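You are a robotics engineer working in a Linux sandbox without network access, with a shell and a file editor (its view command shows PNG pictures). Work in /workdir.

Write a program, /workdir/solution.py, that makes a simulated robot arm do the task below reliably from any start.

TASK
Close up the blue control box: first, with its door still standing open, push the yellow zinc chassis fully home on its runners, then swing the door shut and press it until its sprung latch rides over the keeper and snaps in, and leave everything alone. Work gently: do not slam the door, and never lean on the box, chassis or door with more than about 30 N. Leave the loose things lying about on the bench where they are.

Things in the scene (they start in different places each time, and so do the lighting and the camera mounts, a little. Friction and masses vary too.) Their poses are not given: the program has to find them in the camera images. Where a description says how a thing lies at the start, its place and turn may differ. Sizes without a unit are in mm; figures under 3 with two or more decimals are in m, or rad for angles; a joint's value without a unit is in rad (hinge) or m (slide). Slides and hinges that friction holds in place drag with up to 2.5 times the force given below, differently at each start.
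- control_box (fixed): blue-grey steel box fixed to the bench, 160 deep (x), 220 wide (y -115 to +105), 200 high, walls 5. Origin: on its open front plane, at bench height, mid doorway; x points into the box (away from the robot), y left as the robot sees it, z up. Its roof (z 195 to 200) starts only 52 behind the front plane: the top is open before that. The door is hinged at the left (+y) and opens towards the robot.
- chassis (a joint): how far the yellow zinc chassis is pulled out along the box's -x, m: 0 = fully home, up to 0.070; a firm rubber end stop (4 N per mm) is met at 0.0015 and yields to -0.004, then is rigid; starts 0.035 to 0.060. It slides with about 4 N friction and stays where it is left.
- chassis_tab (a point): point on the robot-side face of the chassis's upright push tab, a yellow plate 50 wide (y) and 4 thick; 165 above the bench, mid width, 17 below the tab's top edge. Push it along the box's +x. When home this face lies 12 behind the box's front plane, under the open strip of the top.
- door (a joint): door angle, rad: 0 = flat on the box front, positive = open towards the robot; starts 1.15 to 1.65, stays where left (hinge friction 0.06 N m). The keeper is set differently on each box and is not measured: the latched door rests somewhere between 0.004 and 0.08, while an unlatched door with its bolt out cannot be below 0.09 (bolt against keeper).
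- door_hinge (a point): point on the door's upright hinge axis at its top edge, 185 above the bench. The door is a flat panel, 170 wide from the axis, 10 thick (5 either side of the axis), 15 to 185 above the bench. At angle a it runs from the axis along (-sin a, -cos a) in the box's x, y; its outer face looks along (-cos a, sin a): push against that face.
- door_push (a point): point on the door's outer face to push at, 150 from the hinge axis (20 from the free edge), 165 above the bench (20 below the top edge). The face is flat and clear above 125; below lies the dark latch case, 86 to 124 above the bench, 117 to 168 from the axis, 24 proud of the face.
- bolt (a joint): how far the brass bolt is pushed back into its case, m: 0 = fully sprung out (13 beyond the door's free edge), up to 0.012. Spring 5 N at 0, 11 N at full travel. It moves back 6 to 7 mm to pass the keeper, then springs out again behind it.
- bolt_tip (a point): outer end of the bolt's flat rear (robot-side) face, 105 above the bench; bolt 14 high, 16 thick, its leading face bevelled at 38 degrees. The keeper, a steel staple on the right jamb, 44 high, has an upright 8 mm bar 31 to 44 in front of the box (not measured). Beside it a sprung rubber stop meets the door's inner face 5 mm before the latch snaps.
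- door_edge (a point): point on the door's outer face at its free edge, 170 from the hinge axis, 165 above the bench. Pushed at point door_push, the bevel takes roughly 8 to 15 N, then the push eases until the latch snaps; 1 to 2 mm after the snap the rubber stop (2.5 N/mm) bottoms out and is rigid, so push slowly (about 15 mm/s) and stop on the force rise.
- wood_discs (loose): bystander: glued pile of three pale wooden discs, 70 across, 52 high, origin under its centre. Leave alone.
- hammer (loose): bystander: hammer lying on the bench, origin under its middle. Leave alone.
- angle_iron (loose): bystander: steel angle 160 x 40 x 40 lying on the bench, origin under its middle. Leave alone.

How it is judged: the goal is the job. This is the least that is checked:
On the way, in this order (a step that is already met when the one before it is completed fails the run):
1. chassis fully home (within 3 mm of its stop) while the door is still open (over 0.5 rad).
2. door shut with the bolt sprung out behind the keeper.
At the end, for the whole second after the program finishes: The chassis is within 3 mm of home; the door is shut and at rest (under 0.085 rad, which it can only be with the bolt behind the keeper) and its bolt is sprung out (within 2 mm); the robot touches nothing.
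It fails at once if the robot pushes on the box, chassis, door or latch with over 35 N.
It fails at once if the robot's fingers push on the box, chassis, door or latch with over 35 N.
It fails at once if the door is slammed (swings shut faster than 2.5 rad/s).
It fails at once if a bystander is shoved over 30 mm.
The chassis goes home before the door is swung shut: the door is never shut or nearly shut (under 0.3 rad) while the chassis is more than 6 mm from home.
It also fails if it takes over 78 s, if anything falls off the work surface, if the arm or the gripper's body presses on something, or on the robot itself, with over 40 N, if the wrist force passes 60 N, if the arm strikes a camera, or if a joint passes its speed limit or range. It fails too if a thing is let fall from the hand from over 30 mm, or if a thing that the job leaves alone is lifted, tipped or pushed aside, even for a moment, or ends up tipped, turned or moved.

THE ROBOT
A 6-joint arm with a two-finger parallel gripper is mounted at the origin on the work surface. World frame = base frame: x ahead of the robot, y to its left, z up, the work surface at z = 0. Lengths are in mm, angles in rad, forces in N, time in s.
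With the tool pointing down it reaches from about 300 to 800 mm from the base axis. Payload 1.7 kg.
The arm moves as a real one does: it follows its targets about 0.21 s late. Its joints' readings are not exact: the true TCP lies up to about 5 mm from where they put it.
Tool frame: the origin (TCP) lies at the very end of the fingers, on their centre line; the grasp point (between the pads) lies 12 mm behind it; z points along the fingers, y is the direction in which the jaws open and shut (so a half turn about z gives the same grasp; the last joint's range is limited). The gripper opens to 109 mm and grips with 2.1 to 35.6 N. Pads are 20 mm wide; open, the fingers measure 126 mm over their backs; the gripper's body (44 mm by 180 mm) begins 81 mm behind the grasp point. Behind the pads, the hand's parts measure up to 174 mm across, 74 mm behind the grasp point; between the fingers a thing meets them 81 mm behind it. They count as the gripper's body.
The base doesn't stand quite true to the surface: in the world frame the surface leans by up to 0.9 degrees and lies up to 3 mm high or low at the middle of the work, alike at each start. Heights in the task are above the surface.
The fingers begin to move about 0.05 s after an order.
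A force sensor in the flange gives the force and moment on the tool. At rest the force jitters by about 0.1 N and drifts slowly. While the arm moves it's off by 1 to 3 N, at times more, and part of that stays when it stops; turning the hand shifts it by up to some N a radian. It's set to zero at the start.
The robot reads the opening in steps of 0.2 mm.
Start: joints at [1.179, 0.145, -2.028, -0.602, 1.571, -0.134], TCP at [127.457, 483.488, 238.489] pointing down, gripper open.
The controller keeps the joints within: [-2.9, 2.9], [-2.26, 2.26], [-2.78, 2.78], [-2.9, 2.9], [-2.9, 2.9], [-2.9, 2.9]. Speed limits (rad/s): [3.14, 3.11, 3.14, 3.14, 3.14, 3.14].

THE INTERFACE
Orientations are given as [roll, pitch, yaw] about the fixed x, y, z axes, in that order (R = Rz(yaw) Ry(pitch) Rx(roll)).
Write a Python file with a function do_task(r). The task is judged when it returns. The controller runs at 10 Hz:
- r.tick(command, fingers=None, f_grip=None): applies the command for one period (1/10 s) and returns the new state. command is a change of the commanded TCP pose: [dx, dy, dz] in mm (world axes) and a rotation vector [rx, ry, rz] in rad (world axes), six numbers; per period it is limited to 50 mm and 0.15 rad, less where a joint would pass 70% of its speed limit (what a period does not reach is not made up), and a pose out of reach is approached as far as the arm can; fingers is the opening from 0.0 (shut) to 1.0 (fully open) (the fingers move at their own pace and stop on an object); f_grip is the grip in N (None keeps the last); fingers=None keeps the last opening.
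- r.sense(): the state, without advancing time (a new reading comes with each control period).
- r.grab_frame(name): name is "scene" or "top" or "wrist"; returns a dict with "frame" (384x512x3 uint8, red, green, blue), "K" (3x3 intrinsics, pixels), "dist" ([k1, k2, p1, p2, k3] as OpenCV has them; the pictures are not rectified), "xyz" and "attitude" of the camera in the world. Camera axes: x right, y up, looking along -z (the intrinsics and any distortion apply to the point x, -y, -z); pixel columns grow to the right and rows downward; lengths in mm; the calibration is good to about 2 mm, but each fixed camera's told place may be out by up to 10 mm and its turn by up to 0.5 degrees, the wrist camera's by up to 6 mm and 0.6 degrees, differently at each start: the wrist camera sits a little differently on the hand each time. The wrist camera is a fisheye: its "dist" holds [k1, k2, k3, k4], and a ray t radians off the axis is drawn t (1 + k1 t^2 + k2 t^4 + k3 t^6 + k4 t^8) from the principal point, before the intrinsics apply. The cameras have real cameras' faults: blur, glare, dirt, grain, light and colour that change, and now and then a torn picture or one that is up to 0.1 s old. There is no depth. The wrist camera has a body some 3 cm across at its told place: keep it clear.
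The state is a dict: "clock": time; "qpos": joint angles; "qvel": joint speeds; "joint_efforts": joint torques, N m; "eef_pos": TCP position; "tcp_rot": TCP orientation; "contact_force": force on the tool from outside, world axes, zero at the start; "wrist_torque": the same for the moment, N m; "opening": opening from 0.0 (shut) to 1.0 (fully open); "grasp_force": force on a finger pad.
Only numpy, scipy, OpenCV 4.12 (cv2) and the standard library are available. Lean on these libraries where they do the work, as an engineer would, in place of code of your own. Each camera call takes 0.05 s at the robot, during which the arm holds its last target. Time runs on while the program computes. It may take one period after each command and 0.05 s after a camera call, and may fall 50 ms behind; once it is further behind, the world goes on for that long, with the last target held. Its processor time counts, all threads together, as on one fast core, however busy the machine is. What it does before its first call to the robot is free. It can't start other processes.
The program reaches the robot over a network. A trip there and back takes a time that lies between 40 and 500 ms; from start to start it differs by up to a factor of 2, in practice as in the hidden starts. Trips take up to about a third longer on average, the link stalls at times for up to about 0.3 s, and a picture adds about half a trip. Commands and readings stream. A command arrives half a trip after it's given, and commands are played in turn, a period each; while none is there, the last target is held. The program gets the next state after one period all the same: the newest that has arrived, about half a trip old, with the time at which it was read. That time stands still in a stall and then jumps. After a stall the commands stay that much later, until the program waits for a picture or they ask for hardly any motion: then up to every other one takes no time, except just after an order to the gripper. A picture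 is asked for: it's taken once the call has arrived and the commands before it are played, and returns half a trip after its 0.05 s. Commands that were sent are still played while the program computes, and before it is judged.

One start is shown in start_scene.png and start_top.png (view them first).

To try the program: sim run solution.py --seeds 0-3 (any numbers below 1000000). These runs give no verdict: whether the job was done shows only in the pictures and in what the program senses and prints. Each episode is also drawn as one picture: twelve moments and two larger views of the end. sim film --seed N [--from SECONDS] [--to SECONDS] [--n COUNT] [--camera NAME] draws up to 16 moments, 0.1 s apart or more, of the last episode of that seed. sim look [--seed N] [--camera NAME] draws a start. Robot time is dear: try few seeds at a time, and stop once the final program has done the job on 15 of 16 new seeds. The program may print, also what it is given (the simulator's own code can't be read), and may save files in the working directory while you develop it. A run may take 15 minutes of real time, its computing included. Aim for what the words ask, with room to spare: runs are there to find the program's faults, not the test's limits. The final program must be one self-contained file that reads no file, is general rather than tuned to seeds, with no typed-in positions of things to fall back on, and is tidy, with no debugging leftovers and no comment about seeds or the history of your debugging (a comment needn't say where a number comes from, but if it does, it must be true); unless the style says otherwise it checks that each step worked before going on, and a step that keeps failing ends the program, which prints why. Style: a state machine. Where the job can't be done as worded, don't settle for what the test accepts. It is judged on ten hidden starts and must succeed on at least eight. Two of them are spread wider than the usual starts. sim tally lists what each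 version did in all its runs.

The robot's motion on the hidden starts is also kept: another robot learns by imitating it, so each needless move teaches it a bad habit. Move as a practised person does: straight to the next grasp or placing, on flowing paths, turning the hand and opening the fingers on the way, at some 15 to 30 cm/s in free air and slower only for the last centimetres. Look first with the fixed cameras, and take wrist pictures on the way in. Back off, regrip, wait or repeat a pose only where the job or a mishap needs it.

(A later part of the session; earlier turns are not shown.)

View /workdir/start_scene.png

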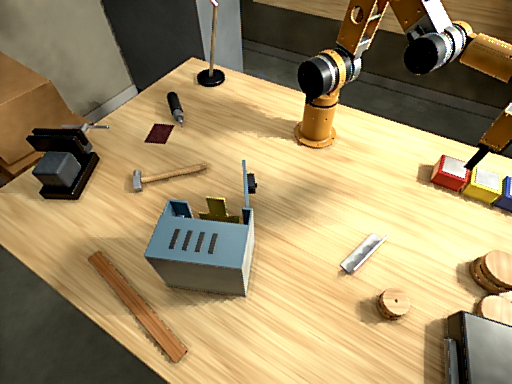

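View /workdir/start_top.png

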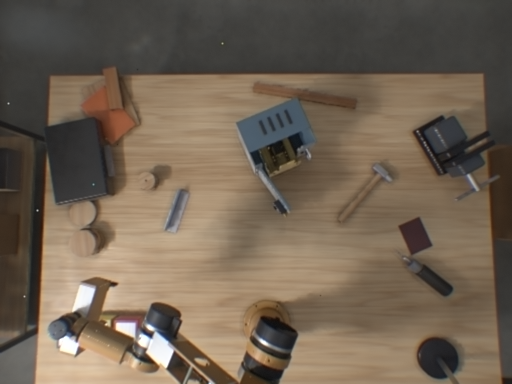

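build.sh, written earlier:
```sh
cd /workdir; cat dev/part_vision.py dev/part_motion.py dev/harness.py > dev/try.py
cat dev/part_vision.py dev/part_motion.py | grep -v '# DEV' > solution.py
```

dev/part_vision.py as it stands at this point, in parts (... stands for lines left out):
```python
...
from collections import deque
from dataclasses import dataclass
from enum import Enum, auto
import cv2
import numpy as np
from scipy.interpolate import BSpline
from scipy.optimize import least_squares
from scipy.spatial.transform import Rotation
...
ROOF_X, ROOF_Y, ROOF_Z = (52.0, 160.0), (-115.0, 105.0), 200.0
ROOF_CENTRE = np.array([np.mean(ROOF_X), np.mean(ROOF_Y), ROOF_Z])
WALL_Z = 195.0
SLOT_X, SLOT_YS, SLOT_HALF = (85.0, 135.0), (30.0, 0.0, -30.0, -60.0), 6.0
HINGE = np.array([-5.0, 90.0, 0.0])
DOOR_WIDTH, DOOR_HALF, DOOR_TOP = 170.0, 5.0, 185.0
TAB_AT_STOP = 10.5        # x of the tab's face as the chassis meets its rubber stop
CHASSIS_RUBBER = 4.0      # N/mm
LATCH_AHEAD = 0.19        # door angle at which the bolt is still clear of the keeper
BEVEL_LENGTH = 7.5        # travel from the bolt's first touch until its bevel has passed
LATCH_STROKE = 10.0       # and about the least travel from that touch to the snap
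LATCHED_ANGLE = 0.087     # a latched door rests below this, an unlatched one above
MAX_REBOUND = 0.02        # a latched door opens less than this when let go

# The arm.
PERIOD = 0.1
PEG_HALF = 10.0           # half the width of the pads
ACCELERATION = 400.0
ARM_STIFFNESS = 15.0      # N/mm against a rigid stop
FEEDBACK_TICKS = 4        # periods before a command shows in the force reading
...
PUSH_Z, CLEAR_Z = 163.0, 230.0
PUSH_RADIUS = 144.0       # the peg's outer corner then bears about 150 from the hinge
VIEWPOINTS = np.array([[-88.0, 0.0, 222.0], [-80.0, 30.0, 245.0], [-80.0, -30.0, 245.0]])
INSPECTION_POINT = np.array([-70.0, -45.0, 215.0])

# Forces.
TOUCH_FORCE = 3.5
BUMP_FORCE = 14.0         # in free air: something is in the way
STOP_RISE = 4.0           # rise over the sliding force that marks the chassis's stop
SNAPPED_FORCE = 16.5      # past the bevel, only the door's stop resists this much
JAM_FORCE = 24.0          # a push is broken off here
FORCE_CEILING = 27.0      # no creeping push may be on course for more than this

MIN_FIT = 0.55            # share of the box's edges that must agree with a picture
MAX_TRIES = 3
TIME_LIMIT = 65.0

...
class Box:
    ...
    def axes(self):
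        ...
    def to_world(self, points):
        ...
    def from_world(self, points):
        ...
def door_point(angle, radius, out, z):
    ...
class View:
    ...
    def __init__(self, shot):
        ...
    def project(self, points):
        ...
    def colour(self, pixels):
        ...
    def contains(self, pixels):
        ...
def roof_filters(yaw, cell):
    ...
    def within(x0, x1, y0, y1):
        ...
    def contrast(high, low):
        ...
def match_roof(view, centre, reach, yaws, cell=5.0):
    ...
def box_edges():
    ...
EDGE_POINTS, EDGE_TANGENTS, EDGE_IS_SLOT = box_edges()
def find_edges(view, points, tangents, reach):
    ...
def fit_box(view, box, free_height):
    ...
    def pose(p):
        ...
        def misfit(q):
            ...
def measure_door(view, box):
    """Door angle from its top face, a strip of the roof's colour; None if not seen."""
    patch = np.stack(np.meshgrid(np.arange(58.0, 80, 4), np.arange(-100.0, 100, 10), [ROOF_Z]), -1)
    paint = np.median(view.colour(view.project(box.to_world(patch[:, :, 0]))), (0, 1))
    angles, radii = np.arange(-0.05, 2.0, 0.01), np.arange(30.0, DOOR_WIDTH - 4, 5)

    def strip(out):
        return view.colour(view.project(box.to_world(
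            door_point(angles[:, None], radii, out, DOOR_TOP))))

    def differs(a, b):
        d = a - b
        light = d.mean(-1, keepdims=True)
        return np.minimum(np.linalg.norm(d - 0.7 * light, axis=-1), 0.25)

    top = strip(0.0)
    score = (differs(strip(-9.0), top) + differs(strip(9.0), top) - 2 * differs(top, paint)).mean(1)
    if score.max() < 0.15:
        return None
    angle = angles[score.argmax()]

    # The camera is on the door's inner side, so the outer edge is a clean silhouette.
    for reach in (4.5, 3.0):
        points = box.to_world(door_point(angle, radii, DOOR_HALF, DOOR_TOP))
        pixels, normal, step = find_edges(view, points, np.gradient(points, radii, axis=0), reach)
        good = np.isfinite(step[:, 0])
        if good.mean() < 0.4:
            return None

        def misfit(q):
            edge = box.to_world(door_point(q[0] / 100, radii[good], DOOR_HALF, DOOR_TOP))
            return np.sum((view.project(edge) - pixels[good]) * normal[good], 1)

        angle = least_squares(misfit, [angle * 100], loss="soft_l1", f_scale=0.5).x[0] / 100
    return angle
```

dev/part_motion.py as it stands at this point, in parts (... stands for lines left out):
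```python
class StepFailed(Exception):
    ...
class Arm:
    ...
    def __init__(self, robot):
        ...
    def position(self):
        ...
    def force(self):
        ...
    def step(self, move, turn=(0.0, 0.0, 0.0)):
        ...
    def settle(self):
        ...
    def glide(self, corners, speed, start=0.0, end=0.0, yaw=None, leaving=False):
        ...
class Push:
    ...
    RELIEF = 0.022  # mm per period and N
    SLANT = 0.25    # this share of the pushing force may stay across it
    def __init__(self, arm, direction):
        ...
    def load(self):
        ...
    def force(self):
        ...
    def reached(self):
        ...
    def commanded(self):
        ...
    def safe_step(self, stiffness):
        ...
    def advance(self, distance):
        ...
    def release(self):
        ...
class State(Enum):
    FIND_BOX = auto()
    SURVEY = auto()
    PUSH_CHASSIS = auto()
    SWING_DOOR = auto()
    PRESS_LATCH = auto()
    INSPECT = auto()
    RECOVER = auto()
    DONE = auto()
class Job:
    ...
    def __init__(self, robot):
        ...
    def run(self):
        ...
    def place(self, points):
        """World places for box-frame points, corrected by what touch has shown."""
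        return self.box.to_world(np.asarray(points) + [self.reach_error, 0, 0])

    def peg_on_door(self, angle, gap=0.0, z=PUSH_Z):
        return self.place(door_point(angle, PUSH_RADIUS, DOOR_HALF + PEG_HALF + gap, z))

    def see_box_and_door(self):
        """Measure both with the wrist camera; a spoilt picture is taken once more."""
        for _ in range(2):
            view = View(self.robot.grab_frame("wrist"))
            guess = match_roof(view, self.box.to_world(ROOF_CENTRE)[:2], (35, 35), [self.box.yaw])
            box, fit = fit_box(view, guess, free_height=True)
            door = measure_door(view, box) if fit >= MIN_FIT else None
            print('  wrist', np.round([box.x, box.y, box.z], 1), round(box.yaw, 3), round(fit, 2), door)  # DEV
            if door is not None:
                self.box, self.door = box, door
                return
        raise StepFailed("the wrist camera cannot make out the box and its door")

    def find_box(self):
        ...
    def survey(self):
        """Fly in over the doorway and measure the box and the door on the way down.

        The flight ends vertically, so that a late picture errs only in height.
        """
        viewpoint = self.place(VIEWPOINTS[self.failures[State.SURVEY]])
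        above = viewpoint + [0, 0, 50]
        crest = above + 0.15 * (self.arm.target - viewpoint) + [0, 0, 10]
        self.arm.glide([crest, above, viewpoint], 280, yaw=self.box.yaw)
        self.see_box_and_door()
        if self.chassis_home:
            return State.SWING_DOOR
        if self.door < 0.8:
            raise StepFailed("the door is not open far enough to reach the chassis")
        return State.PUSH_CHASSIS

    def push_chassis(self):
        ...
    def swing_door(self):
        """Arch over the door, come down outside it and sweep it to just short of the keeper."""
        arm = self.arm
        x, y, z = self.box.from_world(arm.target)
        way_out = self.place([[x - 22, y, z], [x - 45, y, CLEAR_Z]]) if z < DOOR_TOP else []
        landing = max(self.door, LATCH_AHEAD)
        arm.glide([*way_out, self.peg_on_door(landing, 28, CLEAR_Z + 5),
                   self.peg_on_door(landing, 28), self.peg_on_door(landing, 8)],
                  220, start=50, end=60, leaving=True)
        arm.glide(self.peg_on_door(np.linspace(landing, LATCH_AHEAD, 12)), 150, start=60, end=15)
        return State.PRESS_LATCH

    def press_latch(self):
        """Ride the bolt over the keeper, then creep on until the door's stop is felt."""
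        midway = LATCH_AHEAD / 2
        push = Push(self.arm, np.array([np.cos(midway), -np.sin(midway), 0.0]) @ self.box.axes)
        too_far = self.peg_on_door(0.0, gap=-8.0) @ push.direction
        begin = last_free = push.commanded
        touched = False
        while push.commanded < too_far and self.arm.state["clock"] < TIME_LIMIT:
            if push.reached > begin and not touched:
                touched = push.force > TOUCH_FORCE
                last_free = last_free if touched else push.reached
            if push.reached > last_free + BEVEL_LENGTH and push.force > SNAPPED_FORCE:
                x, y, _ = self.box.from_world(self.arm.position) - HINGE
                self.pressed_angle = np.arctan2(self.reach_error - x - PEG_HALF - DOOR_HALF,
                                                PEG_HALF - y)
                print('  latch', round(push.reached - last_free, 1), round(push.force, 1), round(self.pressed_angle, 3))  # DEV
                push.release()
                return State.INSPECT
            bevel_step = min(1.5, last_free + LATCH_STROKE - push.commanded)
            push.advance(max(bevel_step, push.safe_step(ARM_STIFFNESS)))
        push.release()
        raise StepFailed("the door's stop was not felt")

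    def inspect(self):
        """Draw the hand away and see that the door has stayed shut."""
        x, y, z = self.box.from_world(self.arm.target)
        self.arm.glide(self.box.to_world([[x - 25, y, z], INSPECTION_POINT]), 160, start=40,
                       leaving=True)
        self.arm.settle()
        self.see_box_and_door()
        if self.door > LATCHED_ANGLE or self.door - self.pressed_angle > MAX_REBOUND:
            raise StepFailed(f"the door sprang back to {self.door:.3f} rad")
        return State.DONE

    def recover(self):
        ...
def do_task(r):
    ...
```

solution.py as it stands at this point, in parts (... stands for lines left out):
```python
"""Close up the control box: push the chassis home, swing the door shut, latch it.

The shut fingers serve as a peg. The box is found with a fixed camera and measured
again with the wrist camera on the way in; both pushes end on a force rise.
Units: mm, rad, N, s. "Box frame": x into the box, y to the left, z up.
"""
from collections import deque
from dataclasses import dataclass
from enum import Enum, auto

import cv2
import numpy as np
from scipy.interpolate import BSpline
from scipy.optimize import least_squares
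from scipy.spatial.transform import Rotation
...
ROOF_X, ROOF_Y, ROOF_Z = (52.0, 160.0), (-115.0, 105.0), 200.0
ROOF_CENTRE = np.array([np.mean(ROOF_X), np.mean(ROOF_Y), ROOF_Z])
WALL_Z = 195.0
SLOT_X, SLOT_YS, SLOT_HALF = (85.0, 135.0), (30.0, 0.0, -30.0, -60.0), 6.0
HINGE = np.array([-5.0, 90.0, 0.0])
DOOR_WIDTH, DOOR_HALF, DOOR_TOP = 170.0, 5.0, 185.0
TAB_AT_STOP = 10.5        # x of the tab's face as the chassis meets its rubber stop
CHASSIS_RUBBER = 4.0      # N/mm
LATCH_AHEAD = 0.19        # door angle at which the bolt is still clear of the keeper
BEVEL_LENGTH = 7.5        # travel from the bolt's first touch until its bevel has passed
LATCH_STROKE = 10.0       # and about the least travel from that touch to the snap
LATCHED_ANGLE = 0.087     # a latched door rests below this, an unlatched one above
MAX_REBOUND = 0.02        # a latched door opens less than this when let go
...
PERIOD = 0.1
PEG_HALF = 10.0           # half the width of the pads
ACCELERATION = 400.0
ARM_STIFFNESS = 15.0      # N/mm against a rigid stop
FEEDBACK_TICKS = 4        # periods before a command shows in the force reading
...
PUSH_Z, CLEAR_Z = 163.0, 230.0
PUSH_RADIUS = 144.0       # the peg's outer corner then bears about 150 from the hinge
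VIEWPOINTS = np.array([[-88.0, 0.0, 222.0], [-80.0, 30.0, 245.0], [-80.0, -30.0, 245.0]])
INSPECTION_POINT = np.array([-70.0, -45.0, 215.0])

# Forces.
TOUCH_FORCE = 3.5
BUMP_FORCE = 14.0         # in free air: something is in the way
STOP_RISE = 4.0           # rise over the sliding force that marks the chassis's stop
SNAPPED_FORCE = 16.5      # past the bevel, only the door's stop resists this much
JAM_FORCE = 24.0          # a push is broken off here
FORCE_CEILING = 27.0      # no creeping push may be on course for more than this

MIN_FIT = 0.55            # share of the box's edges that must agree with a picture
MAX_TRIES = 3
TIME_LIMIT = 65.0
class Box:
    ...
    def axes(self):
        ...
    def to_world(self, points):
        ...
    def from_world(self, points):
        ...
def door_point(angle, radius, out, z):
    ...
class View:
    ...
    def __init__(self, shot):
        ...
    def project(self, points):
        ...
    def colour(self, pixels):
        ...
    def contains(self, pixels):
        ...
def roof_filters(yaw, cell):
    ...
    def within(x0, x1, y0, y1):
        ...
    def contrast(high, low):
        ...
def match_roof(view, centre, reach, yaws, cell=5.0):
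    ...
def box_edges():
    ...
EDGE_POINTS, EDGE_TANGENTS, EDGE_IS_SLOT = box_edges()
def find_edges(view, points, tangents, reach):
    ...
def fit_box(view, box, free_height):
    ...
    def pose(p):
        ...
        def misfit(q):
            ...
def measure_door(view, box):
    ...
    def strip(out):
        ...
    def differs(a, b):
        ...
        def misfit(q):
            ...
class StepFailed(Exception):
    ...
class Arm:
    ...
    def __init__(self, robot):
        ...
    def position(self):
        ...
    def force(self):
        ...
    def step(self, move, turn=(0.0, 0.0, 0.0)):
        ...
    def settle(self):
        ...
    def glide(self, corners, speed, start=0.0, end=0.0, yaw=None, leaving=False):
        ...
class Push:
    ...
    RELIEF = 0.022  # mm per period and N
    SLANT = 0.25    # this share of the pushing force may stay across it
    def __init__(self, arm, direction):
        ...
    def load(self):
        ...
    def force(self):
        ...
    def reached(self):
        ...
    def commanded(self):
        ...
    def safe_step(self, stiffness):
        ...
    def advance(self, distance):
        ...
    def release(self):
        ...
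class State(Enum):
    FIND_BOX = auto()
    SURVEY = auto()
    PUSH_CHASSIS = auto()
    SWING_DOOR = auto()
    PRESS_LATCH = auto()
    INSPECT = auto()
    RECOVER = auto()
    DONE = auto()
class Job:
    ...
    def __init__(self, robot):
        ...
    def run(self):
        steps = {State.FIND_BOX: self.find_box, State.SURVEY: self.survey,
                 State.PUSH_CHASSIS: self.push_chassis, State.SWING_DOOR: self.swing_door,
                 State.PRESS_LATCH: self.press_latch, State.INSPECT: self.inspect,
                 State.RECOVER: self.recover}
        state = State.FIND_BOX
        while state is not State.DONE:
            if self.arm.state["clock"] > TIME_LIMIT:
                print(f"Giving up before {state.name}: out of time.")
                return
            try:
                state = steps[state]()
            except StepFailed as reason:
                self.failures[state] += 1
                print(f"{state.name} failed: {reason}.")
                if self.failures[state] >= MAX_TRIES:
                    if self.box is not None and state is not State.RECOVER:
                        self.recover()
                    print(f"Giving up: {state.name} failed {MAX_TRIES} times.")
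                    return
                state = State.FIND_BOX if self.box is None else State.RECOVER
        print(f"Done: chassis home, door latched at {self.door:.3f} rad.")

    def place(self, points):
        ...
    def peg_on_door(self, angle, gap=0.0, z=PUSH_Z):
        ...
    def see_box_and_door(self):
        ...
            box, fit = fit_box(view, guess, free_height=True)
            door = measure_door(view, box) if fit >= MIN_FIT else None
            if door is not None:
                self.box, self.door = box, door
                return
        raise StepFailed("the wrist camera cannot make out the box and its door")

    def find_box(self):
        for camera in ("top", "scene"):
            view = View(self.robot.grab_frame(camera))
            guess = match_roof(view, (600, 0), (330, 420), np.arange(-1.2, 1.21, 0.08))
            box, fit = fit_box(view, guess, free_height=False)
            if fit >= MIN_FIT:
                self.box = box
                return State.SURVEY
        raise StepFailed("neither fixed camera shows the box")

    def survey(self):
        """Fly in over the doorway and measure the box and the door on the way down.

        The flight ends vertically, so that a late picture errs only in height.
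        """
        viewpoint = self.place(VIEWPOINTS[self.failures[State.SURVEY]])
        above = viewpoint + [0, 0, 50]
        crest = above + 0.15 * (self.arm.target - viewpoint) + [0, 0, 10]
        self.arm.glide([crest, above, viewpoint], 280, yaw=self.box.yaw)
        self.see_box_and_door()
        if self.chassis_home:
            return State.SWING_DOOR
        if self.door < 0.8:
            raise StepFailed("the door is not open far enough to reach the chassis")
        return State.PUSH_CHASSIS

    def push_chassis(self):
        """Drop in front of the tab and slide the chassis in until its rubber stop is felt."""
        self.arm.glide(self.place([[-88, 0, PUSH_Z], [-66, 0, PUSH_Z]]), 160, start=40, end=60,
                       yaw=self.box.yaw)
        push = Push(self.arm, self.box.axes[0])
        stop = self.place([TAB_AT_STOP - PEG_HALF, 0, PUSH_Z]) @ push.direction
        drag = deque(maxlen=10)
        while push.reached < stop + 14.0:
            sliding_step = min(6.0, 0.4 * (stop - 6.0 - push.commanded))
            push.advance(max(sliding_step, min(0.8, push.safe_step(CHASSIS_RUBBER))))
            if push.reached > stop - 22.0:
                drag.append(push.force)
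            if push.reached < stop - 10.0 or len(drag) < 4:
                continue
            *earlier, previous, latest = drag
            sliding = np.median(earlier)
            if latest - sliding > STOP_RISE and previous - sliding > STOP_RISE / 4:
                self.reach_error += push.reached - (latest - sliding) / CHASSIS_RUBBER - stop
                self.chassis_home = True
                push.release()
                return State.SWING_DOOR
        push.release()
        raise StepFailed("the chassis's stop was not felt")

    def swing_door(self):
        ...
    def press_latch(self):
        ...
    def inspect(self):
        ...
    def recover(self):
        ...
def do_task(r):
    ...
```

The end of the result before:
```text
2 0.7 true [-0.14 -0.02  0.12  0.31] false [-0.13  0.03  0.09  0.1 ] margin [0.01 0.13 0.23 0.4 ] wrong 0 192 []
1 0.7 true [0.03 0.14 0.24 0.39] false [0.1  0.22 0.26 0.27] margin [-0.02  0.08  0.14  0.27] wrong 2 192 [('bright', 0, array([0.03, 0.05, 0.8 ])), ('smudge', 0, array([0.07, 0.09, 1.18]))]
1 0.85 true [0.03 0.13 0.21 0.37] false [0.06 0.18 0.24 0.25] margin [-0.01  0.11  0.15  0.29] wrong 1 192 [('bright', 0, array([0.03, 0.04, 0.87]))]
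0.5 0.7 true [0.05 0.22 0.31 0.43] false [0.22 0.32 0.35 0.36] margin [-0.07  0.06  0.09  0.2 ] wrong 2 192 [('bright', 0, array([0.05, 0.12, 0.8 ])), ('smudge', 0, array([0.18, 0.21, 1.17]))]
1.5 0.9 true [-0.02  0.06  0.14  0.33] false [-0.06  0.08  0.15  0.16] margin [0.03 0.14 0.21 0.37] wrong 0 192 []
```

```bash
cd /workdir; python3 - <<'E'
def sub(s,a,b):
    assert s.count(a)==1,a
    return s.replace(a,b)
s=open('dev/part_vision.py').read()
a=s.index("    def differs"); b=s.index("    # The camera is on")
s=s[:a]+'''    def differs(a, b):
        """Colour distance that mostly overlooks light and shade."""
        d = a - b
        return np.minimum(np.linalg.norm(d - 0.9 * d.mean(-1, keepdims=True), axis=-1), 0.25)

    top = strip(0.0)
    score = np.mean(differs(strip(-9.0), top) + differs(strip(9.0), top)
                    - 1.5 * differs(top, paint), axis=1)
    angle = angles[score.argmax()]
    rival = score[np.abs(angles - angle) > 0.1].max(initial=-0.1)
    if score.max() < rival + 0.1:
        return None

'''+s[b:]
open('dev/part_vision.py','w').write(s)
E
sh dev/build.sh; python3 dev/stress.py
cat dev/try.py > dev/fault.py; cat >> dev/fault.py <<'E'

_md=measure_door; _n=[0]
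def measure_door(v,b):
    _n[0]+=1
    return None if _n[0]<=2 else _md(v,b)
_pl=Job.press_latch; _k=[0]
def _press(s):
    global SNAPPED_FORCE, LATCH_STROKE, BEVEL_LENGTH
    _k[0]+=1
    SNAPPED_FORCE,LATCH_STROKE,BEVEL_LENGTH=(3.0,7.5,6.5) if _k[0]==1 else (16.5,10.0,7.5)
    return _pl(s)
Job.press_latch=_press
E
sim run dev/fault.py --seeds 4
```

```text
none    top: rej 0/8 minfit 0.76 maxerr(acc) 16.6 (all 16.6) 0.018 | wrist: rej 0/16 minfit 0.82 maxerr 0.1 door 0.002
dark    top: rej 0/8 minfit 0.76 maxerr(acc) 16.9 (all 16.9) 0.023 | wrist: rej 0/16 minfit 0.81 maxerr 0.3 door 0.006
noise   top: rej 0/8 minfit 0.72 maxerr(acc) 16.7 (all 16.7) 0.024 | wrist: rej 1/16 minfit 0.79 maxerr 0.7 door 0.007
blur    top: rej 0/8 minfit 0.71 maxerr(acc) 16.4 (all 16.4) 0.017 | wrist: rej 0/16 minfit 0.79 maxerr 0.6 door 0.009
bright  top: rej 0/8 minfit 0.56 maxerr(acc) 16.6 (all 16.6) 0.018 | wrist: rej 2/16 minfit 0.62 maxerr 0.9 door 0.015
warm    top: rej 0/8 minfit 0.79 maxerr(acc) 16.7 (all 16.7) 0.018 | wrist: rej 0/16 minfit 0.82 maxerr 0.2 door 0.002
cold    top: rej 0/8 minfit 0.76 maxerr(acc) 16.8 (all 16.8) 0.018 | wrist: rej 0/16 minfit 0.82 maxerr 0.1 door 0.001
smudge  top: rej 1/8 minfit 0.16 maxerr(acc) 16.7 (all 52.1) 0.018 | wrist: rej 0/16 minfit 0.82 maxerr 0.2 door 0.006
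smudge  top: rej 0/8 minfit 0.77 maxerr(acc) 16.5 (all 16.5) 0.017 | wrist: rej 0/16 minfit 0.82 maxerr 0.3 door 0.006
seed 4: ran (16.05 s, 0.05 s of it while the program computed)
  peaks (forces smoothed over 0.04 s; joint_speed as a share of its limit): {'wrist_N': 20.22, 'joint_speed': 0.19}
  printed:
       top [627.9 121.1] -0.173 0.92
      wrist [634.6 124.8  -1.9] -0.159 0.92 None
      wrist [634.7 125.1  -1.2] -0.158 0.88 None
    SURVEY failed: the wrist camera cannot make out the box and its door.
      wrist [634.6 125.   -1.6] -0.156 0.96 1.414596204191089
      chassis 9.7 5.7 -0.7
      latch 7.3 3.1 0.062
      wrist [ 6.340e+02  1.255e+02 -1.000e-01] -0.158 0.96 0.05812227063718432
    Done: chassis home, door latched at 0.058 rad.
    saved run 10
seed 4 drawn, picture: /workdir/pics/film_21_4.png
1 run
```

```bash
cd /workdir; python3 - <<'E'
def sub(s,a,b):
    assert s.count(a)==1,a
    return s.replace(a,b)
s=open('dev/part_vision.py').read()
a=s.index("BEVEL_LENGTH ="); b=s.index("LATCHED_ANGLE =")
s=s[:a]+"LATCH_STROKE = 10.0       # about the least travel from the bolt's first touch to the snap\n"+s[b:]
s=sub(s,"JAM_FORCE =","REPRESS_FORCE = 19.0      # more than the bevel can take, where the stroke is not known\nJAM_FORCE =")
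open('dev/part_vision.py','w').write(s)
s=open('dev/part_motion.py').read()
s=sub(s,'''        if self.chassis_home:
            return State.SWING_DOOR
''','''        if self.chassis_home:
            return State.DONE if self.door_stayed_shut() else State.SWING_DOOR
''')
s=sub(s,'''    def see_box_and_door''','''    def door_stayed_shut(self):
        """Whether the door was pressed onto its stop and is now seen to be still there."""
        return (self.pressed_angle is not None
                and self.door < min(LATCHED_ANGLE, self.pressed_angle + MAX_REBOUND))

    def see_box_and_door''')
s=sub(s,"if self.door > LATCHED_ANGLE or self.door - self.pressed_angle > MAX_REBOUND:","if not self.door_stayed_shut():")
s=sub(s,"        landing = max(self.door, LATCH_AHEAD)\n","        end = min(LATCH_AHEAD, self.door + 0.04)\n        landing = max(self.door, end)\n")
s=sub(s,"np.linspace(landing, LATCH_AHEAD, 12)","np.linspace(landing, end, 12)")
s=sub(s,'''until the door's stop is felt."""
''','''until the door's stop is felt.

        A door found nearly shut may have no stroke left, so it is crept on all the way.
        """
        self.pressed_angle = None
        nearly_shut = self.door < LATCH_AHEAD
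        stroke, enough = (0.0, REPRESS_FORCE) if nearly_shut else (LATCH_STROKE, SNAPPED_FORCE)
''')
s=sub(s,"push.reached > last_free + BEVEL_LENGTH and push.force > SNAPPED_FORCE","push.reached > last_free + stroke - 1.0 and push.force > enough")
s=sub(s,"last_free + LATCH_STROKE - push.commanded","last_free + stroke - push.commanded")
open('dev/part_motion.py','w').write(s)
E
sh dev/build.sh
# A: first press stops on the plateau just before the snap.  B: a latched door is wrongly doubted and pressed again.
cat dev/try.py > dev/faultA.py; cat >> dev/faultA.py <<'E'

_pl=Job.press_latch; _k=[0]
def _press(s):
    global SNAPPED_FORCE, LATCH_STROKE
    _k[0]+=1
    SNAPPED_FORCE,LATCH_STROKE=(8.0,8.6) if _k[0]==1 else (16.5,10.0)
    return _pl(s)
Job.press_latch=_press
E
cat dev/try.py > dev/faultB.py; cat >> dev/faultB.py <<'E'

_ds=Job.door_stayed_shut; _k=[0]
def _d(s):
    _k[0]+=1
    return _k[0]>2 and _ds(s)
Job.door_stayed_shut=_d
E
sim run dev/faultA.py --seeds 3; sim run dev/faultB.py --seeds 6
```

```text
seed 3: ran (22.37 s, 0.05 s of it while the program computed)
  peaks (forces smoothed over 0.04 s; joint_speed as a share of its limit): {'wrist_N': 22.67, 'joint_speed': 0.22}
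  printed:
       top [583.6  17.4] -0.221 0.84
      wrist [580.7  27.7   4.7] -0.224 0.94 1.196128664242398
      chassis 5.9 6.6 0.2
      latch 7.6 9.9 0.089
      wrist [580.6  28.1   6.1] -0.221 0.92 0.10123936099088093
    INSPECT failed: the door sprang back to 0.101 rad.
      wrist [580.7  28.    4.6] -0.222 0.94 0.10498372087586225
      latch 6.2 19.3 0.063
      wrist [580.5  28.2   6. ] -0.222 0.92 0.06491310787655308
    Done: chassis home, door latched at 0.065 rad.
    saved run 11
seed 3 drawn, picture: /workdir/pics/film_22_3.png
1 run
seed 6: ran (25.07 s, 0.05 s of it while the program computed)
  peaks (forces smoothed over 0.04 s; joint_speed as a share of its limit): {'wrist_N': 21.04, 'joint_speed': 0.22}
  printed:
       top [595.8  -2.6] -0.16 0.76
      wrist [597.9   2.6   6.5] -0.172 0.86 1.18963174889771
      chassis 8.6 4.8 1.1
      latch 14.0 16.6 -0.001
      wrist [597.6   3.3   8.3] -0.173 0.97 -0.0011062171453156764
    INSPECT failed: the door sprang back to -0.001 rad.
      wrist [597.6   3.1   6.8] -0.171 0.95 6.938893903907228e-18
      latch 1.8 19.3 -0.006
      wrist [597.5   3.4   8.2] -0.173 0.96 -0.0022550136394554965
    Done: chassis home, door latched at -0.002 rad.
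    saved run 12
seed 6 drawn, picture: /workdir/pics/film_23_6.png
1 run
```

```bash
cd /workdir; python3 - <<'E'
def sub(s,a,b):
    assert s.count(a)==1,a
    return s.replace(a,b)
s=open('dev/part_vision.py').read()
s=sub(s,"from dataclasses","from contextlib import suppress\nfrom dataclasses")
s=sub(s,"STOP_RISE =","DRAG_RANGE = (2.5, 11.0)  # what the sliding chassis can read as\nSTOP_RISE =")
s=sub(s,"The shut fingers serve as a peg. The box is found with a fixed camera and measured\nagain with the wrist camera on the way in; both pushes end on a force rise.",
"The shut fingers serve as a peg. The box is found with a fixed camera and measured\nagain with the wrist camera on the way in; both pushes end on a force rise. The arm is\nstiff and its readings come late, so near a stop the motion still in flight is limited.")
open('dev/part_vision.py','w').write(s)
s=open('dev/part_motion.py').read()
s=sub(s,'''            sliding = np.median(earlier)
''','''            sliding = np.median(earlier)
            if sliding < DRAG_RANGE[0]:  # not sliding yet: a first touch is not the stop
                sliding = DRAG_RANGE[1]
''')
s=sub(s,"self.door < 0.8:","self.door < 0.95:")
s=sub(s,'''                    if self.box is not None and state is not State.RECOVER:
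                        self.recover()
                    print(f"Giving up: {state.name} failed {MAX_TRIES} times.")
''','''                    print(f"Giving up: {state.name} failed {MAX_TRIES} times.")
                    if self.box is not None:
                        with suppress(StepFailed):
                            self.recover()
''')
s=sub(s,'''    def find_box(self):
''','''    def find_box(self):
        """Find the roof with the top camera, or failing that with the scene camera."""
''')
s=sub(s,"        self.pressed_angle = None\n        self.failures","        self.pressed_angle = None  # door angle, by touch, while pressed onto its stop\n        self.failures")
open('dev/part_motion.py','w').write(s)
E
sh dev/build.sh; cat solution.py
```

```text
"""Close up the control box: push the chassis home, swing the door shut, latch it.

The shut fingers serve as a peg. The box is found with a fixed camera and measured
again with the wrist camera on the way in; both pushes end on a force rise. The arm is
stiff and its readings come late, so near a stop the motion still in flight is limited.
Units: mm, rad, N, s. "Box frame": x into the box, y to the left, z up.
"""
from collections import deque
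from contextlib import suppress
from dataclasses import dataclass
from enum import Enum, auto

import cv2
import numpy as np
from scipy.interpolate import BSpline
from scipy.optimize import least_squares
from scipy.spatial.transform import Rotation

cv2.setNumThreads(1)

# The box, in its own frame. Slots and hinge place were measured in wrist pictures.
ROOF_X, ROOF_Y, ROOF_Z = (52.0, 160.0), (-115.0, 105.0), 200.0
ROOF_CENTRE = np.array([np.mean(ROOF_X), np.mean(ROOF_Y), ROOF_Z])
WALL_Z = 195.0
SLOT_X, SLOT_YS, SLOT_HALF = (85.0, 135.0), (30.0, 0.0, -30.0, -60.0), 6.0
HINGE = np.array([-5.0, 90.0, 0.0])
DOOR_WIDTH, DOOR_HALF, DOOR_TOP = 170.0, 5.0, 185.0
TAB_AT_STOP = 10.5        # x of the tab's face as the chassis meets its rubber stop
CHASSIS_RUBBER = 4.0      # N/mm
LATCH_AHEAD = 0.19        # door angle at which the bolt is still clear of the keeper
LATCH_STROKE = 10.0       # about the least travel from the bolt's first touch to the snap
LATCHED_ANGLE = 0.087     # a latched door rests below this, an unlatched one above
MAX_REBOUND = 0.02        # a latched door opens less than this when let go

# The arm.
PERIOD = 0.1
PEG_HALF = 10.0           # half the width of the pads
ACCELERATION = 400.0
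ARM_STIFFNESS = 15.0      # N/mm against a rigid stop
FEEDBACK_TICKS = 4        # periods before a command shows in the force reading

# Where the fingertips go, in the box frame.
PUSH_Z, CLEAR_Z = 163.0, 230.0
PUSH_RADIUS = 144.0       # the peg's outer corner then bears about 150 from the hinge
VIEWPOINTS = np.array([[-88.0, 0.0, 222.0], [-80.0, 30.0, 245.0], [-80.0, -30.0, 245.0]])
INSPECTION_POINT = np.array([-70.0, -45.0, 215.0])

# Forces.
TOUCH_FORCE = 3.5
BUMP_FORCE = 14.0         # in free air: something is in the way
DRAG_RANGE = (2.5, 11.0)  # what the sliding chassis can read as
STOP_RISE = 4.0           # rise over the sliding force that marks the chassis's stop
SNAPPED_FORCE = 16.5      # past the bevel, only the door's stop resists this much
REPRESS_FORCE = 19.0      # more than the bevel can take, where the stroke is not known
JAM_FORCE = 24.0          # a push is broken off here
FORCE_CEILING = 27.0      # no creeping push may be on course for more than this

MIN_FIT = 0.55            # share of the box's edges that must agree with a picture
MAX_TRIES = 3
TIME_LIMIT = 65.0


# ---------------------------------------------------------------- geometry

@dataclass(frozen=True)
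class Box:
    """Pose of the box frame in the world."""
    x: float
    y: float
    z: float
    yaw: float

    @property
    def axes(self):
        c, s = np.cos(self.yaw), np.sin(self.yaw)
        return np.array([[c, s, 0.0], [-s, c, 0.0], [0.0, 0.0, 1.0]])

    def to_world(self, points):
        return np.asarray(points, float) @ self.axes + [self.x, self.y, self.z]

    def from_world(self, points):
        return (np.asarray(points, float) - [self.x, self.y, self.z]) @ self.axes.T


def door_point(angle, radius, out, z):
    """Box-frame points `radius` along the door and `out` off its mid plane."""
    angle, radius, out, z = np.broadcast_arrays(angle, radius, out, z)
    s, c = np.sin(angle), np.cos(angle)
    return HINGE + np.stack([-radius * s - out * c, -radius * c + out * s, z], -1)


# ------------------------------------------------------------------ vision

class View:
    """One calibrated picture, kept as log colour so that contrast ignores exposure."""

    def __init__(self, shot):
        smooth = cv2.GaussianBlur(shot["frame"].astype(np.float32), (0, 0), 0.8)
        self.image = cv2.log(smooth + 8.0)
        self.K = np.asarray(shot["K"], float)
        self.dist = np.asarray(shot["dist"], float)
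        self.place = np.asarray(shot["xyz"], float)
        self.axes = Rotation.from_euler("xyz", shot["attitude"]).as_matrix() * [1, -1, -1]

    def project(self, points):
        """Pixels of world points; any leading shape is kept."""
        rays = ((points - self.place) @ self.axes).reshape(-1, 1, 3)
        zero = np.zeros(3)
        if len(self.dist) == 4:
            pixels = cv2.fisheye.distortPoints(rays[..., :2] / np.maximum(rays[..., 2:], 1.0),
                                               self.K, self.dist)
        else:
            pixels = cv2.projectPoints(rays, zero, zero, self.K, self.dist)[0]
        return pixels.reshape(points.shape[:-1] + (2,))

    def colour(self, pixels):
        """Log colour at a two-dimensional array of pixels."""
        return cv2.remap(self.image, pixels.astype(np.float32), None, cv2.INTER_LINEAR,
                         borderMode=cv2.BORDER_REPLICATE)

    def contains(self, pixels):
        return np.all((pixels > 3) & (pixels < np.array(self.image.shape[1::-1]) - 4), -1)


def roof_filters(yaw, cell):
    """Zero-sum filters for the roof at a yaw: one for blueness, one for brightness."""
    reach = np.arange(-round(150 / cell), round(150 / cell) + 1) * cell
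    grid = np.stack(np.meshgrid(reach, reach, [0.0]), -1)[:, :, 0]
    x, y, _ = np.moveaxis(Box(0, 0, 0, yaw).from_world(grid) + ROOF_CENTRE, -1, 0)

    def within(x0, x1, y0, y1):
        return (x > x0) & (x < x1) & (y > y0) & (y < y1)

    def contrast(high, low):
        return (high / high.sum() - low / low.sum()).astype(np.float32)

    roof = within(*ROOF_X, *ROOF_Y)
    around = within(ROOF_X[0], ROOF_X[1] + 20, ROOF_Y[0] - 20, ROOF_Y[1] + 20) & ~roof
    slots = np.any([within(*SLOT_X, s - SLOT_HALF, s + SLOT_HALF) for s in SLOT_YS], 0)
    grille = within(SLOT_X[0] - 12, SLOT_X[1] + 12, SLOT_YS[-1] - 20, SLOT_YS[0] + 20)
    return contrast(roof & ~slots, around), contrast(grille & ~slots, slots)


def match_roof(view, centre, reach, yaws, cell=5.0):
    """Coarse box pose: best match of the slotted blue roof within `reach` of `centre`."""
    xs, ys = (c + np.arange(-r - 150, r + 150 + cell, cell) for c, r in zip(centre, reach))
    plan = view.colour(view.project(np.stack(np.meshgrid(xs, ys, [ROOF_Z]), -1)[:, :, 0]))
    blueness, brightness = plan[..., 2] - plan[..., 0], plan.mean(-1)
    best = (-np.inf,)
    for yaw in yaws:
        for_blue, for_bright = roof_filters(yaw, cell)
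        blue = cv2.matchTemplate(blueness, for_blue, cv2.TM_CCORR)
        slotted = cv2.matchTemplate(brightness, for_bright, cv2.TM_CCORR)
        _, score, _, (i, j) = cv2.minMaxLoc(np.maximum(blue, 0) * np.maximum(slotted, 0))
        margin = len(for_blue) // 2
        best = max(best, (score, xs[i + margin], ys[j + margin], yaw))
    _, x, y, yaw = best
    origin = Box(x, y, ROOF_Z, yaw).to_world(-ROOF_CENTRE)
    return Box(*origin, yaw)


def box_edges():
    """Points on the box's top edges, their tangents, and which of them rim a slot."""
    (x0, x1), (y0, y1) = ROOF_X, ROOF_Y
    lines = [((x0, y0, ROOF_Z), (x1, y0, ROOF_Z)), ((x1, y0, ROOF_Z), (x1, y1, ROOF_Z)),
             ((x1, y1, ROOF_Z), (x0, y1, ROOF_Z)), ((x0, y1, WALL_Z), (x0, y0, WALL_Z)),
             ((0, y0, WALL_Z), (x0, y0, WALL_Z)), ((x0, y1, WALL_Z), (0, y1, WALL_Z))]
    outline = len(lines)
    for s in SLOT_YS:
        rim = [(SLOT_X[0], s - SLOT_HALF, ROOF_Z), (SLOT_X[1], s - SLOT_HALF, ROOF_Z),
               (SLOT_X[1], s + SLOT_HALF, ROOF_Z), (SLOT_X[0], s + SLOT_HALF, ROOF_Z)]
        lines += zip(rim, rim[1:] + rim[:1])
    points, tangents, slot = [], [], []
    for k, (a, b) in enumerate(np.array(lines, float)):
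        length = np.linalg.norm(b - a)
        count = round(length / 8)
        points += list(a + np.outer((np.arange(count) + 0.5) / count, b - a))
        tangents += [(b - a) / length] * count
        slot += [k >= outline] * count
    return np.array(points), np.array(tangents), np.array(slot)


EDGE_POINTS, EDGE_TANGENTS, EDGE_IS_SLOT = box_edges()


def find_edges(view, points, tangents, reach):
    """Strongest colour step within `reach` mm across each level edge, given in the world.

    Returns the pixel found, the edge's unit normal in the picture, and the step in
    log colour towards the right of the tangent (NaN where there is no clear edge).
    """
    across = np.cross(tangents, [0, 0, 1.0])
    offsets = np.linspace(-reach, reach, 25)
    track = view.project(points[:, None] + offsets[:, None] * across[:, None])
    along = view.project(points + tangents) - track[:, 12]
    along /= np.linalg.norm(along, axis=1, keepdims=True) + 1e-9
    normal = along[:, ::-1] * [1, -1]
    normal *= np.sign(np.sum(normal * (track[:, -1] - track[:, 0]), 1, keepdims=True))
    steps = sum(view.colour(track + (normal + k * along)[:, None])
                - view.colour(track - (normal - k * along)[:, None]) for k in (-1.5, 0, 1.5)) / 3
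    strength = np.linalg.norm(steps, axis=-1)
    rows, peak = np.arange(len(points)), strength.argmax(1)
    pixels, step = track[rows, peak], steps[rows, peak]
    clear = (peak > 0) & (peak < 24) & (strength[rows, peak] > 0.08) & view.contains(pixels)
    step[~clear] = np.nan
    return pixels, normal, step


def fit_box(view, box, free_height):
    """Refine a pose on the box's top edges; also returns the share of edges that agree."""
    def pose(p):
        return Box(p[0], p[1], p[2], p[3] / 100)

    p = np.array([box.x, box.y, box.z, box.yaw * 100])
    height_weight = 0.1 if free_height else 10.0
    for reach in (8.0, 5.0, 4.0):
        box = pose(p)
        pixels, normal, step = find_edges(view, box.to_world(EDGE_POINTS),
                                          EDGE_TANGENTS @ box.axes, reach)
        good = np.isfinite(step[:, 0]) & (~EDGE_IS_SLOT | (step.sum(1) > 0))
        if good.sum() < 20:
            return box, 0.0

        def misfit(q):
            off = view.project(pose(q).to_world(EDGE_POINTS[good])) - pixels[good]
            return np.append(np.sum(off * normal[good], 1), height_weight * q[2])

        result = least_squares(misfit, p, loss="soft_l1", f_scale=0.5, max_nfev=6)
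        p = result.x
    box = pose(p)
    scale = view.K[0, 0] / np.linalg.norm(box.to_world(ROOF_CENTRE) - view.place)
    agree = np.sum(np.abs(result.fun[:-1]) < max(2.0 * scale, 0.7))
    return box, agree / len(EDGE_POINTS)


def measure_door(view, box):
    """Door angle from its top face, a strip of the roof's colour; None if not seen."""
    patch = np.stack(np.meshgrid(np.arange(58.0, 80, 4), np.arange(-100.0, 100, 10), [ROOF_Z]), -1)
    paint = np.median(view.colour(view.project(box.to_world(patch[:, :, 0]))), (0, 1))
    angles, radii = np.arange(-0.05, 2.0, 0.01), np.arange(30.0, DOOR_WIDTH - 4, 5)

    def strip(out):
        return view.colour(view.project(box.to_world(
            door_point(angles[:, None], radii, out, DOOR_TOP))))

    def differs(a, b):
        """Colour distance that mostly overlooks light and shade."""
        d = a - b
        return np.minimum(np.linalg.norm(d - 0.9 * d.mean(-1, keepdims=True), axis=-1), 0.25)

    top = strip(0.0)
    score = np.mean(differs(strip(-9.0), top) + differs(strip(9.0), top)
                    - 1.5 * differs(top, paint), axis=1)
    angle = angles[score.argmax()]
    rival = score[np.abs(angles - angle) > 0.1].max(initial=-0.1)
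    if score.max() < rival + 0.1:
        return None

    # The camera is on the door's inner side, so the outer edge is a clean silhouette.
    for reach in (4.5, 3.0):
        points = box.to_world(door_point(angle, radii, DOOR_HALF, DOOR_TOP))
        pixels, normal, step = find_edges(view, points, np.gradient(points, radii, axis=0), reach)
        good = np.isfinite(step[:, 0])
        if good.mean() < 0.4:
            return None

        def misfit(q):
            edge = box.to_world(door_point(q[0] / 100, radii[good], DOOR_HALF, DOOR_TOP))
            return np.sum((view.project(edge) - pixels[good]) * normal[good], 1)

        angle = least_squares(misfit, [angle * 100], loss="soft_l1", f_scale=0.5).x[0] / 100
    return angle


# ------------------------------------------------------------------ motion

class StepFailed(Exception):
    """A step did not have the effect it should."""


class Arm:
    """The robot with its commanded pose, fingers shut."""

    def __init__(self, robot):
        self.robot = robot
        self.state = robot.sense()
        self.target = np.array(self.state["eef_pos"], float)
        self.attitude = Rotation.from_euler("xyz", self.state["tcp_rot"])
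        self.forces = deque([self.force], maxlen=7)
        self.fresh = True

    @property
    def position(self):
        return np.asarray(self.state["eef_pos"], float)

    @property
    def force(self):
        """The force that the tool exerts."""
        return -np.asarray(self.state["contact_force"], float)

    def step(self, move, turn=(0.0, 0.0, 0.0)):
        before = self.state["clock"]
        self.state = self.robot.tick(np.r_[move, turn], fingers=0.0)
        self.target = self.target + move
        self.attitude = Rotation.from_rotvec(turn) * self.attitude
        self.fresh = self.state["clock"] > before
        self.forces.append(self.force)

    def settle(self):
        """Let the arm, which runs behind its targets, catch up."""
        for _ in range(2):
            self.step(np.zeros(3))

    def glide(self, corners, speed, start=0.0, end=0.0, yaw=None, leaving=False):
        """Follow a smooth curve that cuts `corners` and ends on the last of them.

        `start` and `end` are the speeds at its ends; the hand turns to `yaw` on the way.
        When `leaving` a contact, the first readings still show it and count as no bump.
        """
        corners = np.vstack([self.target, corners])
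        degree = min(2, len(corners) - 1)
        knots = np.r_[[0] * degree, np.linspace(0, 1, len(corners) - degree + 1), [1] * degree]
        path = BSpline(knots, corners, degree)(np.linspace(0, 1, 200))
        run = np.r_[0, np.cumsum(np.linalg.norm(np.diff(path, axis=0), axis=1) + 1e-9)]
        pace = np.sqrt(np.minimum(start**2 + 2 * ACCELERATION * run,
                                  end**2 + 2 * ACCELERATION * (run[-1] - run)).clip(1, speed**2))
        times = np.r_[0, np.cumsum(2 * np.diff(run) / (pace[1:] + pace[:-1]))]
        ticks = np.linspace(0, times[-1], max(round(times[-1] / PERIOD), 1) + 1)
        moves = np.diff([np.interp(ticks, times, axis) for axis in path.T]).T
        shares = np.diff(np.interp(ticks, times, run)) / run[-1]
        turn = np.zeros(3)
        if yaw is not None:
            turn = (Rotation.from_euler("xyz", [np.pi, 0, yaw]) * self.attitude.inv()).as_rotvec()
        for k, (move, share) in enumerate(zip(moves, shares)):
            self.step(move, turn * share)
            watching = not leaving or k > 2 * FEEDBACK_TICKS
            if watching and np.linalg.norm(self.force) > BUMP_FORCE:
                raise StepFailed("the hand met something on its way")


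class Push:
    """A straight, level push that gives way to the friction forces across it."""

    RELIEF = 0.022  # mm per period and N
    SLANT = 0.25    # this share of the pushing force may stay across it

    def __init__(self, arm, direction):
        self.arm, self.direction = arm, direction
        self.zero = np.median(arm.forces, axis=0)
        self.in_flight = deque([0.0] * FEEDBACK_TICKS, maxlen=FEEDBACK_TICKS)

    @property
    def load(self):
        return self.arm.force - self.zero

    @property
    def force(self):
        return self.load @ self.direction

    @property
    def reached(self):
        return self.arm.position @ self.direction

    @property
    def commanded(self):
        return self.arm.target @ self.direction

    def safe_step(self, stiffness):
        """Longest step that stays under the ceiling should a stop of this stiffness be here."""
        room = (FORCE_CEILING - np.linalg.norm(self.load)) / stiffness
        return min(room / FEEDBACK_TICKS, room - sum(list(self.in_flight)[1:]))

    def advance(self, distance):
        """Push on for one period; while the link stalls, stand until readings come again."""
        if np.linalg.norm(self.load) > JAM_FORCE:
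            self.release()
            raise StepFailed("the push jammed")
        distance = max(distance, 0.0)
        across = self.load - self.force * self.direction
        across *= max(0.0, 1 - self.SLANT * abs(self.force) / (np.linalg.norm(across) + 1e-6))
        self.in_flight.append(distance)
        self.arm.step(distance * self.direction - self.RELIEF * across)
        while not self.arm.fresh:
            self.arm.step(np.zeros(3))

    def release(self):
        """Take the load off at once, with the motion still in flight."""
        self.arm.step(-(sum(self.in_flight) + 1.5) * self.direction)


# ----------------------------------------------------------- state machine

class State(Enum):
    FIND_BOX = auto()
    SURVEY = auto()
    PUSH_CHASSIS = auto()
    SWING_DOOR = auto()
    PRESS_LATCH = auto()
    INSPECT = auto()
    RECOVER = auto()
    DONE = auto()


class Job:
    """Each state's method does its step, checks it, and returns the next state."""

    def __init__(self, robot):
        self.robot = robot
        self.arm = Arm(robot)
        self.box = None
        self.door = None          # door angle as last seen
        self.reach_error = 0.0    # how much deeper than seen the box proved to be by touch
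        self.chassis_home = False
        self.pressed_angle = None  # door angle, by touch, while pressed onto its stop
        self.failures = dict.fromkeys(State, 0)

    def run(self):
        steps = {State.FIND_BOX: self.find_box, State.SURVEY: self.survey,
                 State.PUSH_CHASSIS: self.push_chassis, State.SWING_DOOR: self.swing_door,
                 State.PRESS_LATCH: self.press_latch, State.INSPECT: self.inspect,
                 State.RECOVER: self.recover}
        state = State.FIND_BOX
        while state is not State.DONE:
            if self.arm.state["clock"] > TIME_LIMIT:
                print(f"Giving up before {state.name}: out of time.")
                return
            try:
                state = steps[state]()
            except StepFailed as reason:
                self.failures[state] += 1
                print(f"{state.name} failed: {reason}.")
                if self.failures[state] >= MAX_TRIES:
                    print(f"Giving up: {state.name} failed {MAX_TRIES} times.")
                    if self.box is not None:
                        with suppress(StepFailed):
                            self.recover()
                    return
                state = State.FIND_BOX if self.box is None else State.RECOVER
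        print(f"Done: chassis home, door latched at {self.door:.3f} rad.")

    def place(self, points):
        """World places for box-frame points, corrected by what touch has shown."""
        return self.box.to_world(np.asarray(points) + [self.reach_error, 0, 0])

    def peg_on_door(self, angle, gap=0.0, z=PUSH_Z):
        return self.place(door_point(angle, PUSH_RADIUS, DOOR_HALF + PEG_HALF + gap, z))

    def door_stayed_shut(self):
        """Whether the door was pressed onto its stop and is now seen to be still there."""
        return (self.pressed_angle is not None
                and self.door < min(LATCHED_ANGLE, self.pressed_angle + MAX_REBOUND))

    def see_box_and_door(self):
        """Measure both with the wrist camera; a spoilt picture is taken once more."""
        for _ in range(2):
            view = View(self.robot.grab_frame("wrist"))
            guess = match_roof(view, self.box.to_world(ROOF_CENTRE)[:2], (35, 35), [self.box.yaw])
            box, fit = fit_box(view, guess, free_height=True)
            door = measure_door(view, box) if fit >= MIN_FIT else None
            if door is not None:
                self.box, self.door = box, door
                return
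        raise StepFailed("the wrist camera cannot make out the box and its door")

    def find_box(self):
        """Find the roof with the top camera, or failing that with the scene camera."""
        for camera in ("top", "scene"):
            view = View(self.robot.grab_frame(camera))
            guess = match_roof(view, (600, 0), (330, 420), np.arange(-1.2, 1.21, 0.08))
            box, fit = fit_box(view, guess, free_height=False)
            if fit >= MIN_FIT:
                self.box = box
                return State.SURVEY
        raise StepFailed("neither fixed camera shows the box")

    def survey(self):
        """Fly in over the doorway and measure the box and the door on the way down.

        The flight ends vertically, so that a late picture errs only in height.
        """
        viewpoint = self.place(VIEWPOINTS[self.failures[State.SURVEY]])
        above = viewpoint + [0, 0, 50]
        crest = above + 0.15 * (self.arm.target - viewpoint) + [0, 0, 10]
        self.arm.glide([crest, above, viewpoint], 280, yaw=self.box.yaw)
        self.see_box_and_door()
        if self.chassis_home:
            return State.DONE if self.door_stayed_shut() else State.SWING_DOOR
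        if self.door < 0.95:
            raise StepFailed("the door is not open far enough to reach the chassis")
        return State.PUSH_CHASSIS

    def push_chassis(self):
        """Drop in front of the tab and slide the chassis in until its rubber stop is felt."""
        self.arm.glide(self.place([[-88, 0, PUSH_Z], [-66, 0, PUSH_Z]]), 160, start=40, end=60,
                       yaw=self.box.yaw)
        push = Push(self.arm, self.box.axes[0])
        stop = self.place([TAB_AT_STOP - PEG_HALF, 0, PUSH_Z]) @ push.direction
        drag = deque(maxlen=10)
        while push.reached < stop + 14.0:
            sliding_step = min(6.0, 0.4 * (stop - 6.0 - push.commanded))
            push.advance(max(sliding_step, min(0.8, push.safe_step(CHASSIS_RUBBER))))
            if push.reached > stop - 22.0:
                drag.append(push.force)
            if push.reached < stop - 10.0 or len(drag) < 4:
                continue
            *earlier, previous, latest = drag
            sliding = np.median(earlier)
            if sliding < DRAG_RANGE[0]:  # not sliding yet: a first touch is not the stop
                sliding = DRAG_RANGE[1]
            if latest - sliding > STOP_RISE and previous - sliding > STOP_RISE / 4:
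                self.reach_error += push.reached - (latest - sliding) / CHASSIS_RUBBER - stop
                self.chassis_home = True
                push.release()
                return State.SWING_DOOR
        push.release()
        raise StepFailed("the chassis's stop was not felt")

    def swing_door(self):
        """Arch over the door, come down outside it and sweep it to just short of the keeper."""
        arm = self.arm
        x, y, z = self.box.from_world(arm.target)
        way_out = self.place([[x - 22, y, z], [x - 45, y, CLEAR_Z]]) if z < DOOR_TOP else []
        end = min(LATCH_AHEAD, self.door + 0.04)
        landing = max(self.door, end)
        arm.glide([*way_out, self.peg_on_door(landing, 28, CLEAR_Z + 5),
                   self.peg_on_door(landing, 28), self.peg_on_door(landing, 8)],
                  220, start=50, end=60, leaving=True)
        arm.glide(self.peg_on_door(np.linspace(landing, end, 12)), 150, start=60, end=15)
        return State.PRESS_LATCH

    def press_latch(self):
        """Ride the bolt over the keeper, then creep on until the door's stop is felt.

        A door found nearly shut may have no stroke left, so it is crept on all the way.
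        """
        self.pressed_angle = None
        nearly_shut = self.door < LATCH_AHEAD
        stroke, enough = (0.0, REPRESS_FORCE) if nearly_shut else (LATCH_STROKE, SNAPPED_FORCE)
        midway = LATCH_AHEAD / 2
        push = Push(self.arm, np.array([np.cos(midway), -np.sin(midway), 0.0]) @ self.box.axes)
        too_far = self.peg_on_door(0.0, gap=-8.0) @ push.direction
        begin = last_free = push.commanded
        touched = False
        while push.commanded < too_far and self.arm.state["clock"] < TIME_LIMIT:
            if push.reached > begin and not touched:
                touched = push.force > TOUCH_FORCE
                last_free = last_free if touched else push.reached
            if push.reached > last_free + stroke - 1.0 and push.force > enough:
                x, y, _ = self.box.from_world(self.arm.position) - HINGE
                self.pressed_angle = np.arctan2(self.reach_error - x - PEG_HALF - DOOR_HALF,
                                                PEG_HALF - y)
                push.release()
                return State.INSPECT
            bevel_step = min(1.5, last_free + stroke - push.commanded)
            push.advance(max(bevel_step, push.safe_step(ARM_STIFFNESS)))
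        push.release()
        raise StepFailed("the door's stop was not felt")

    def inspect(self):
        """Draw the hand away and see that the door has stayed shut."""
        x, y, z = self.box.from_world(self.arm.target)
        self.arm.glide(self.box.to_world([[x - 25, y, z], INSPECTION_POINT]), 160, start=40,
                       leaving=True)
        self.arm.settle()
        self.see_box_and_door()
        if not self.door_stayed_shut():
            raise StepFailed(f"the door sprang back to {self.door:.3f} rad")
        return State.DONE

    def recover(self):
        """Shed any load and lift the fingers clear of the box."""
        arm = self.arm
        corner = arm.position - np.clip(0.5 * arm.force, -6.0, 6.0) * [1, 1, 0]
        height = max(corner[2] + 5.0, self.box.z + CLEAR_Z)
        arm.glide([corner, [*corner[:2], height]], 150, start=100, leaving=True)
        return State.SURVEY


def do_task(r):
    Job(r).run()
```

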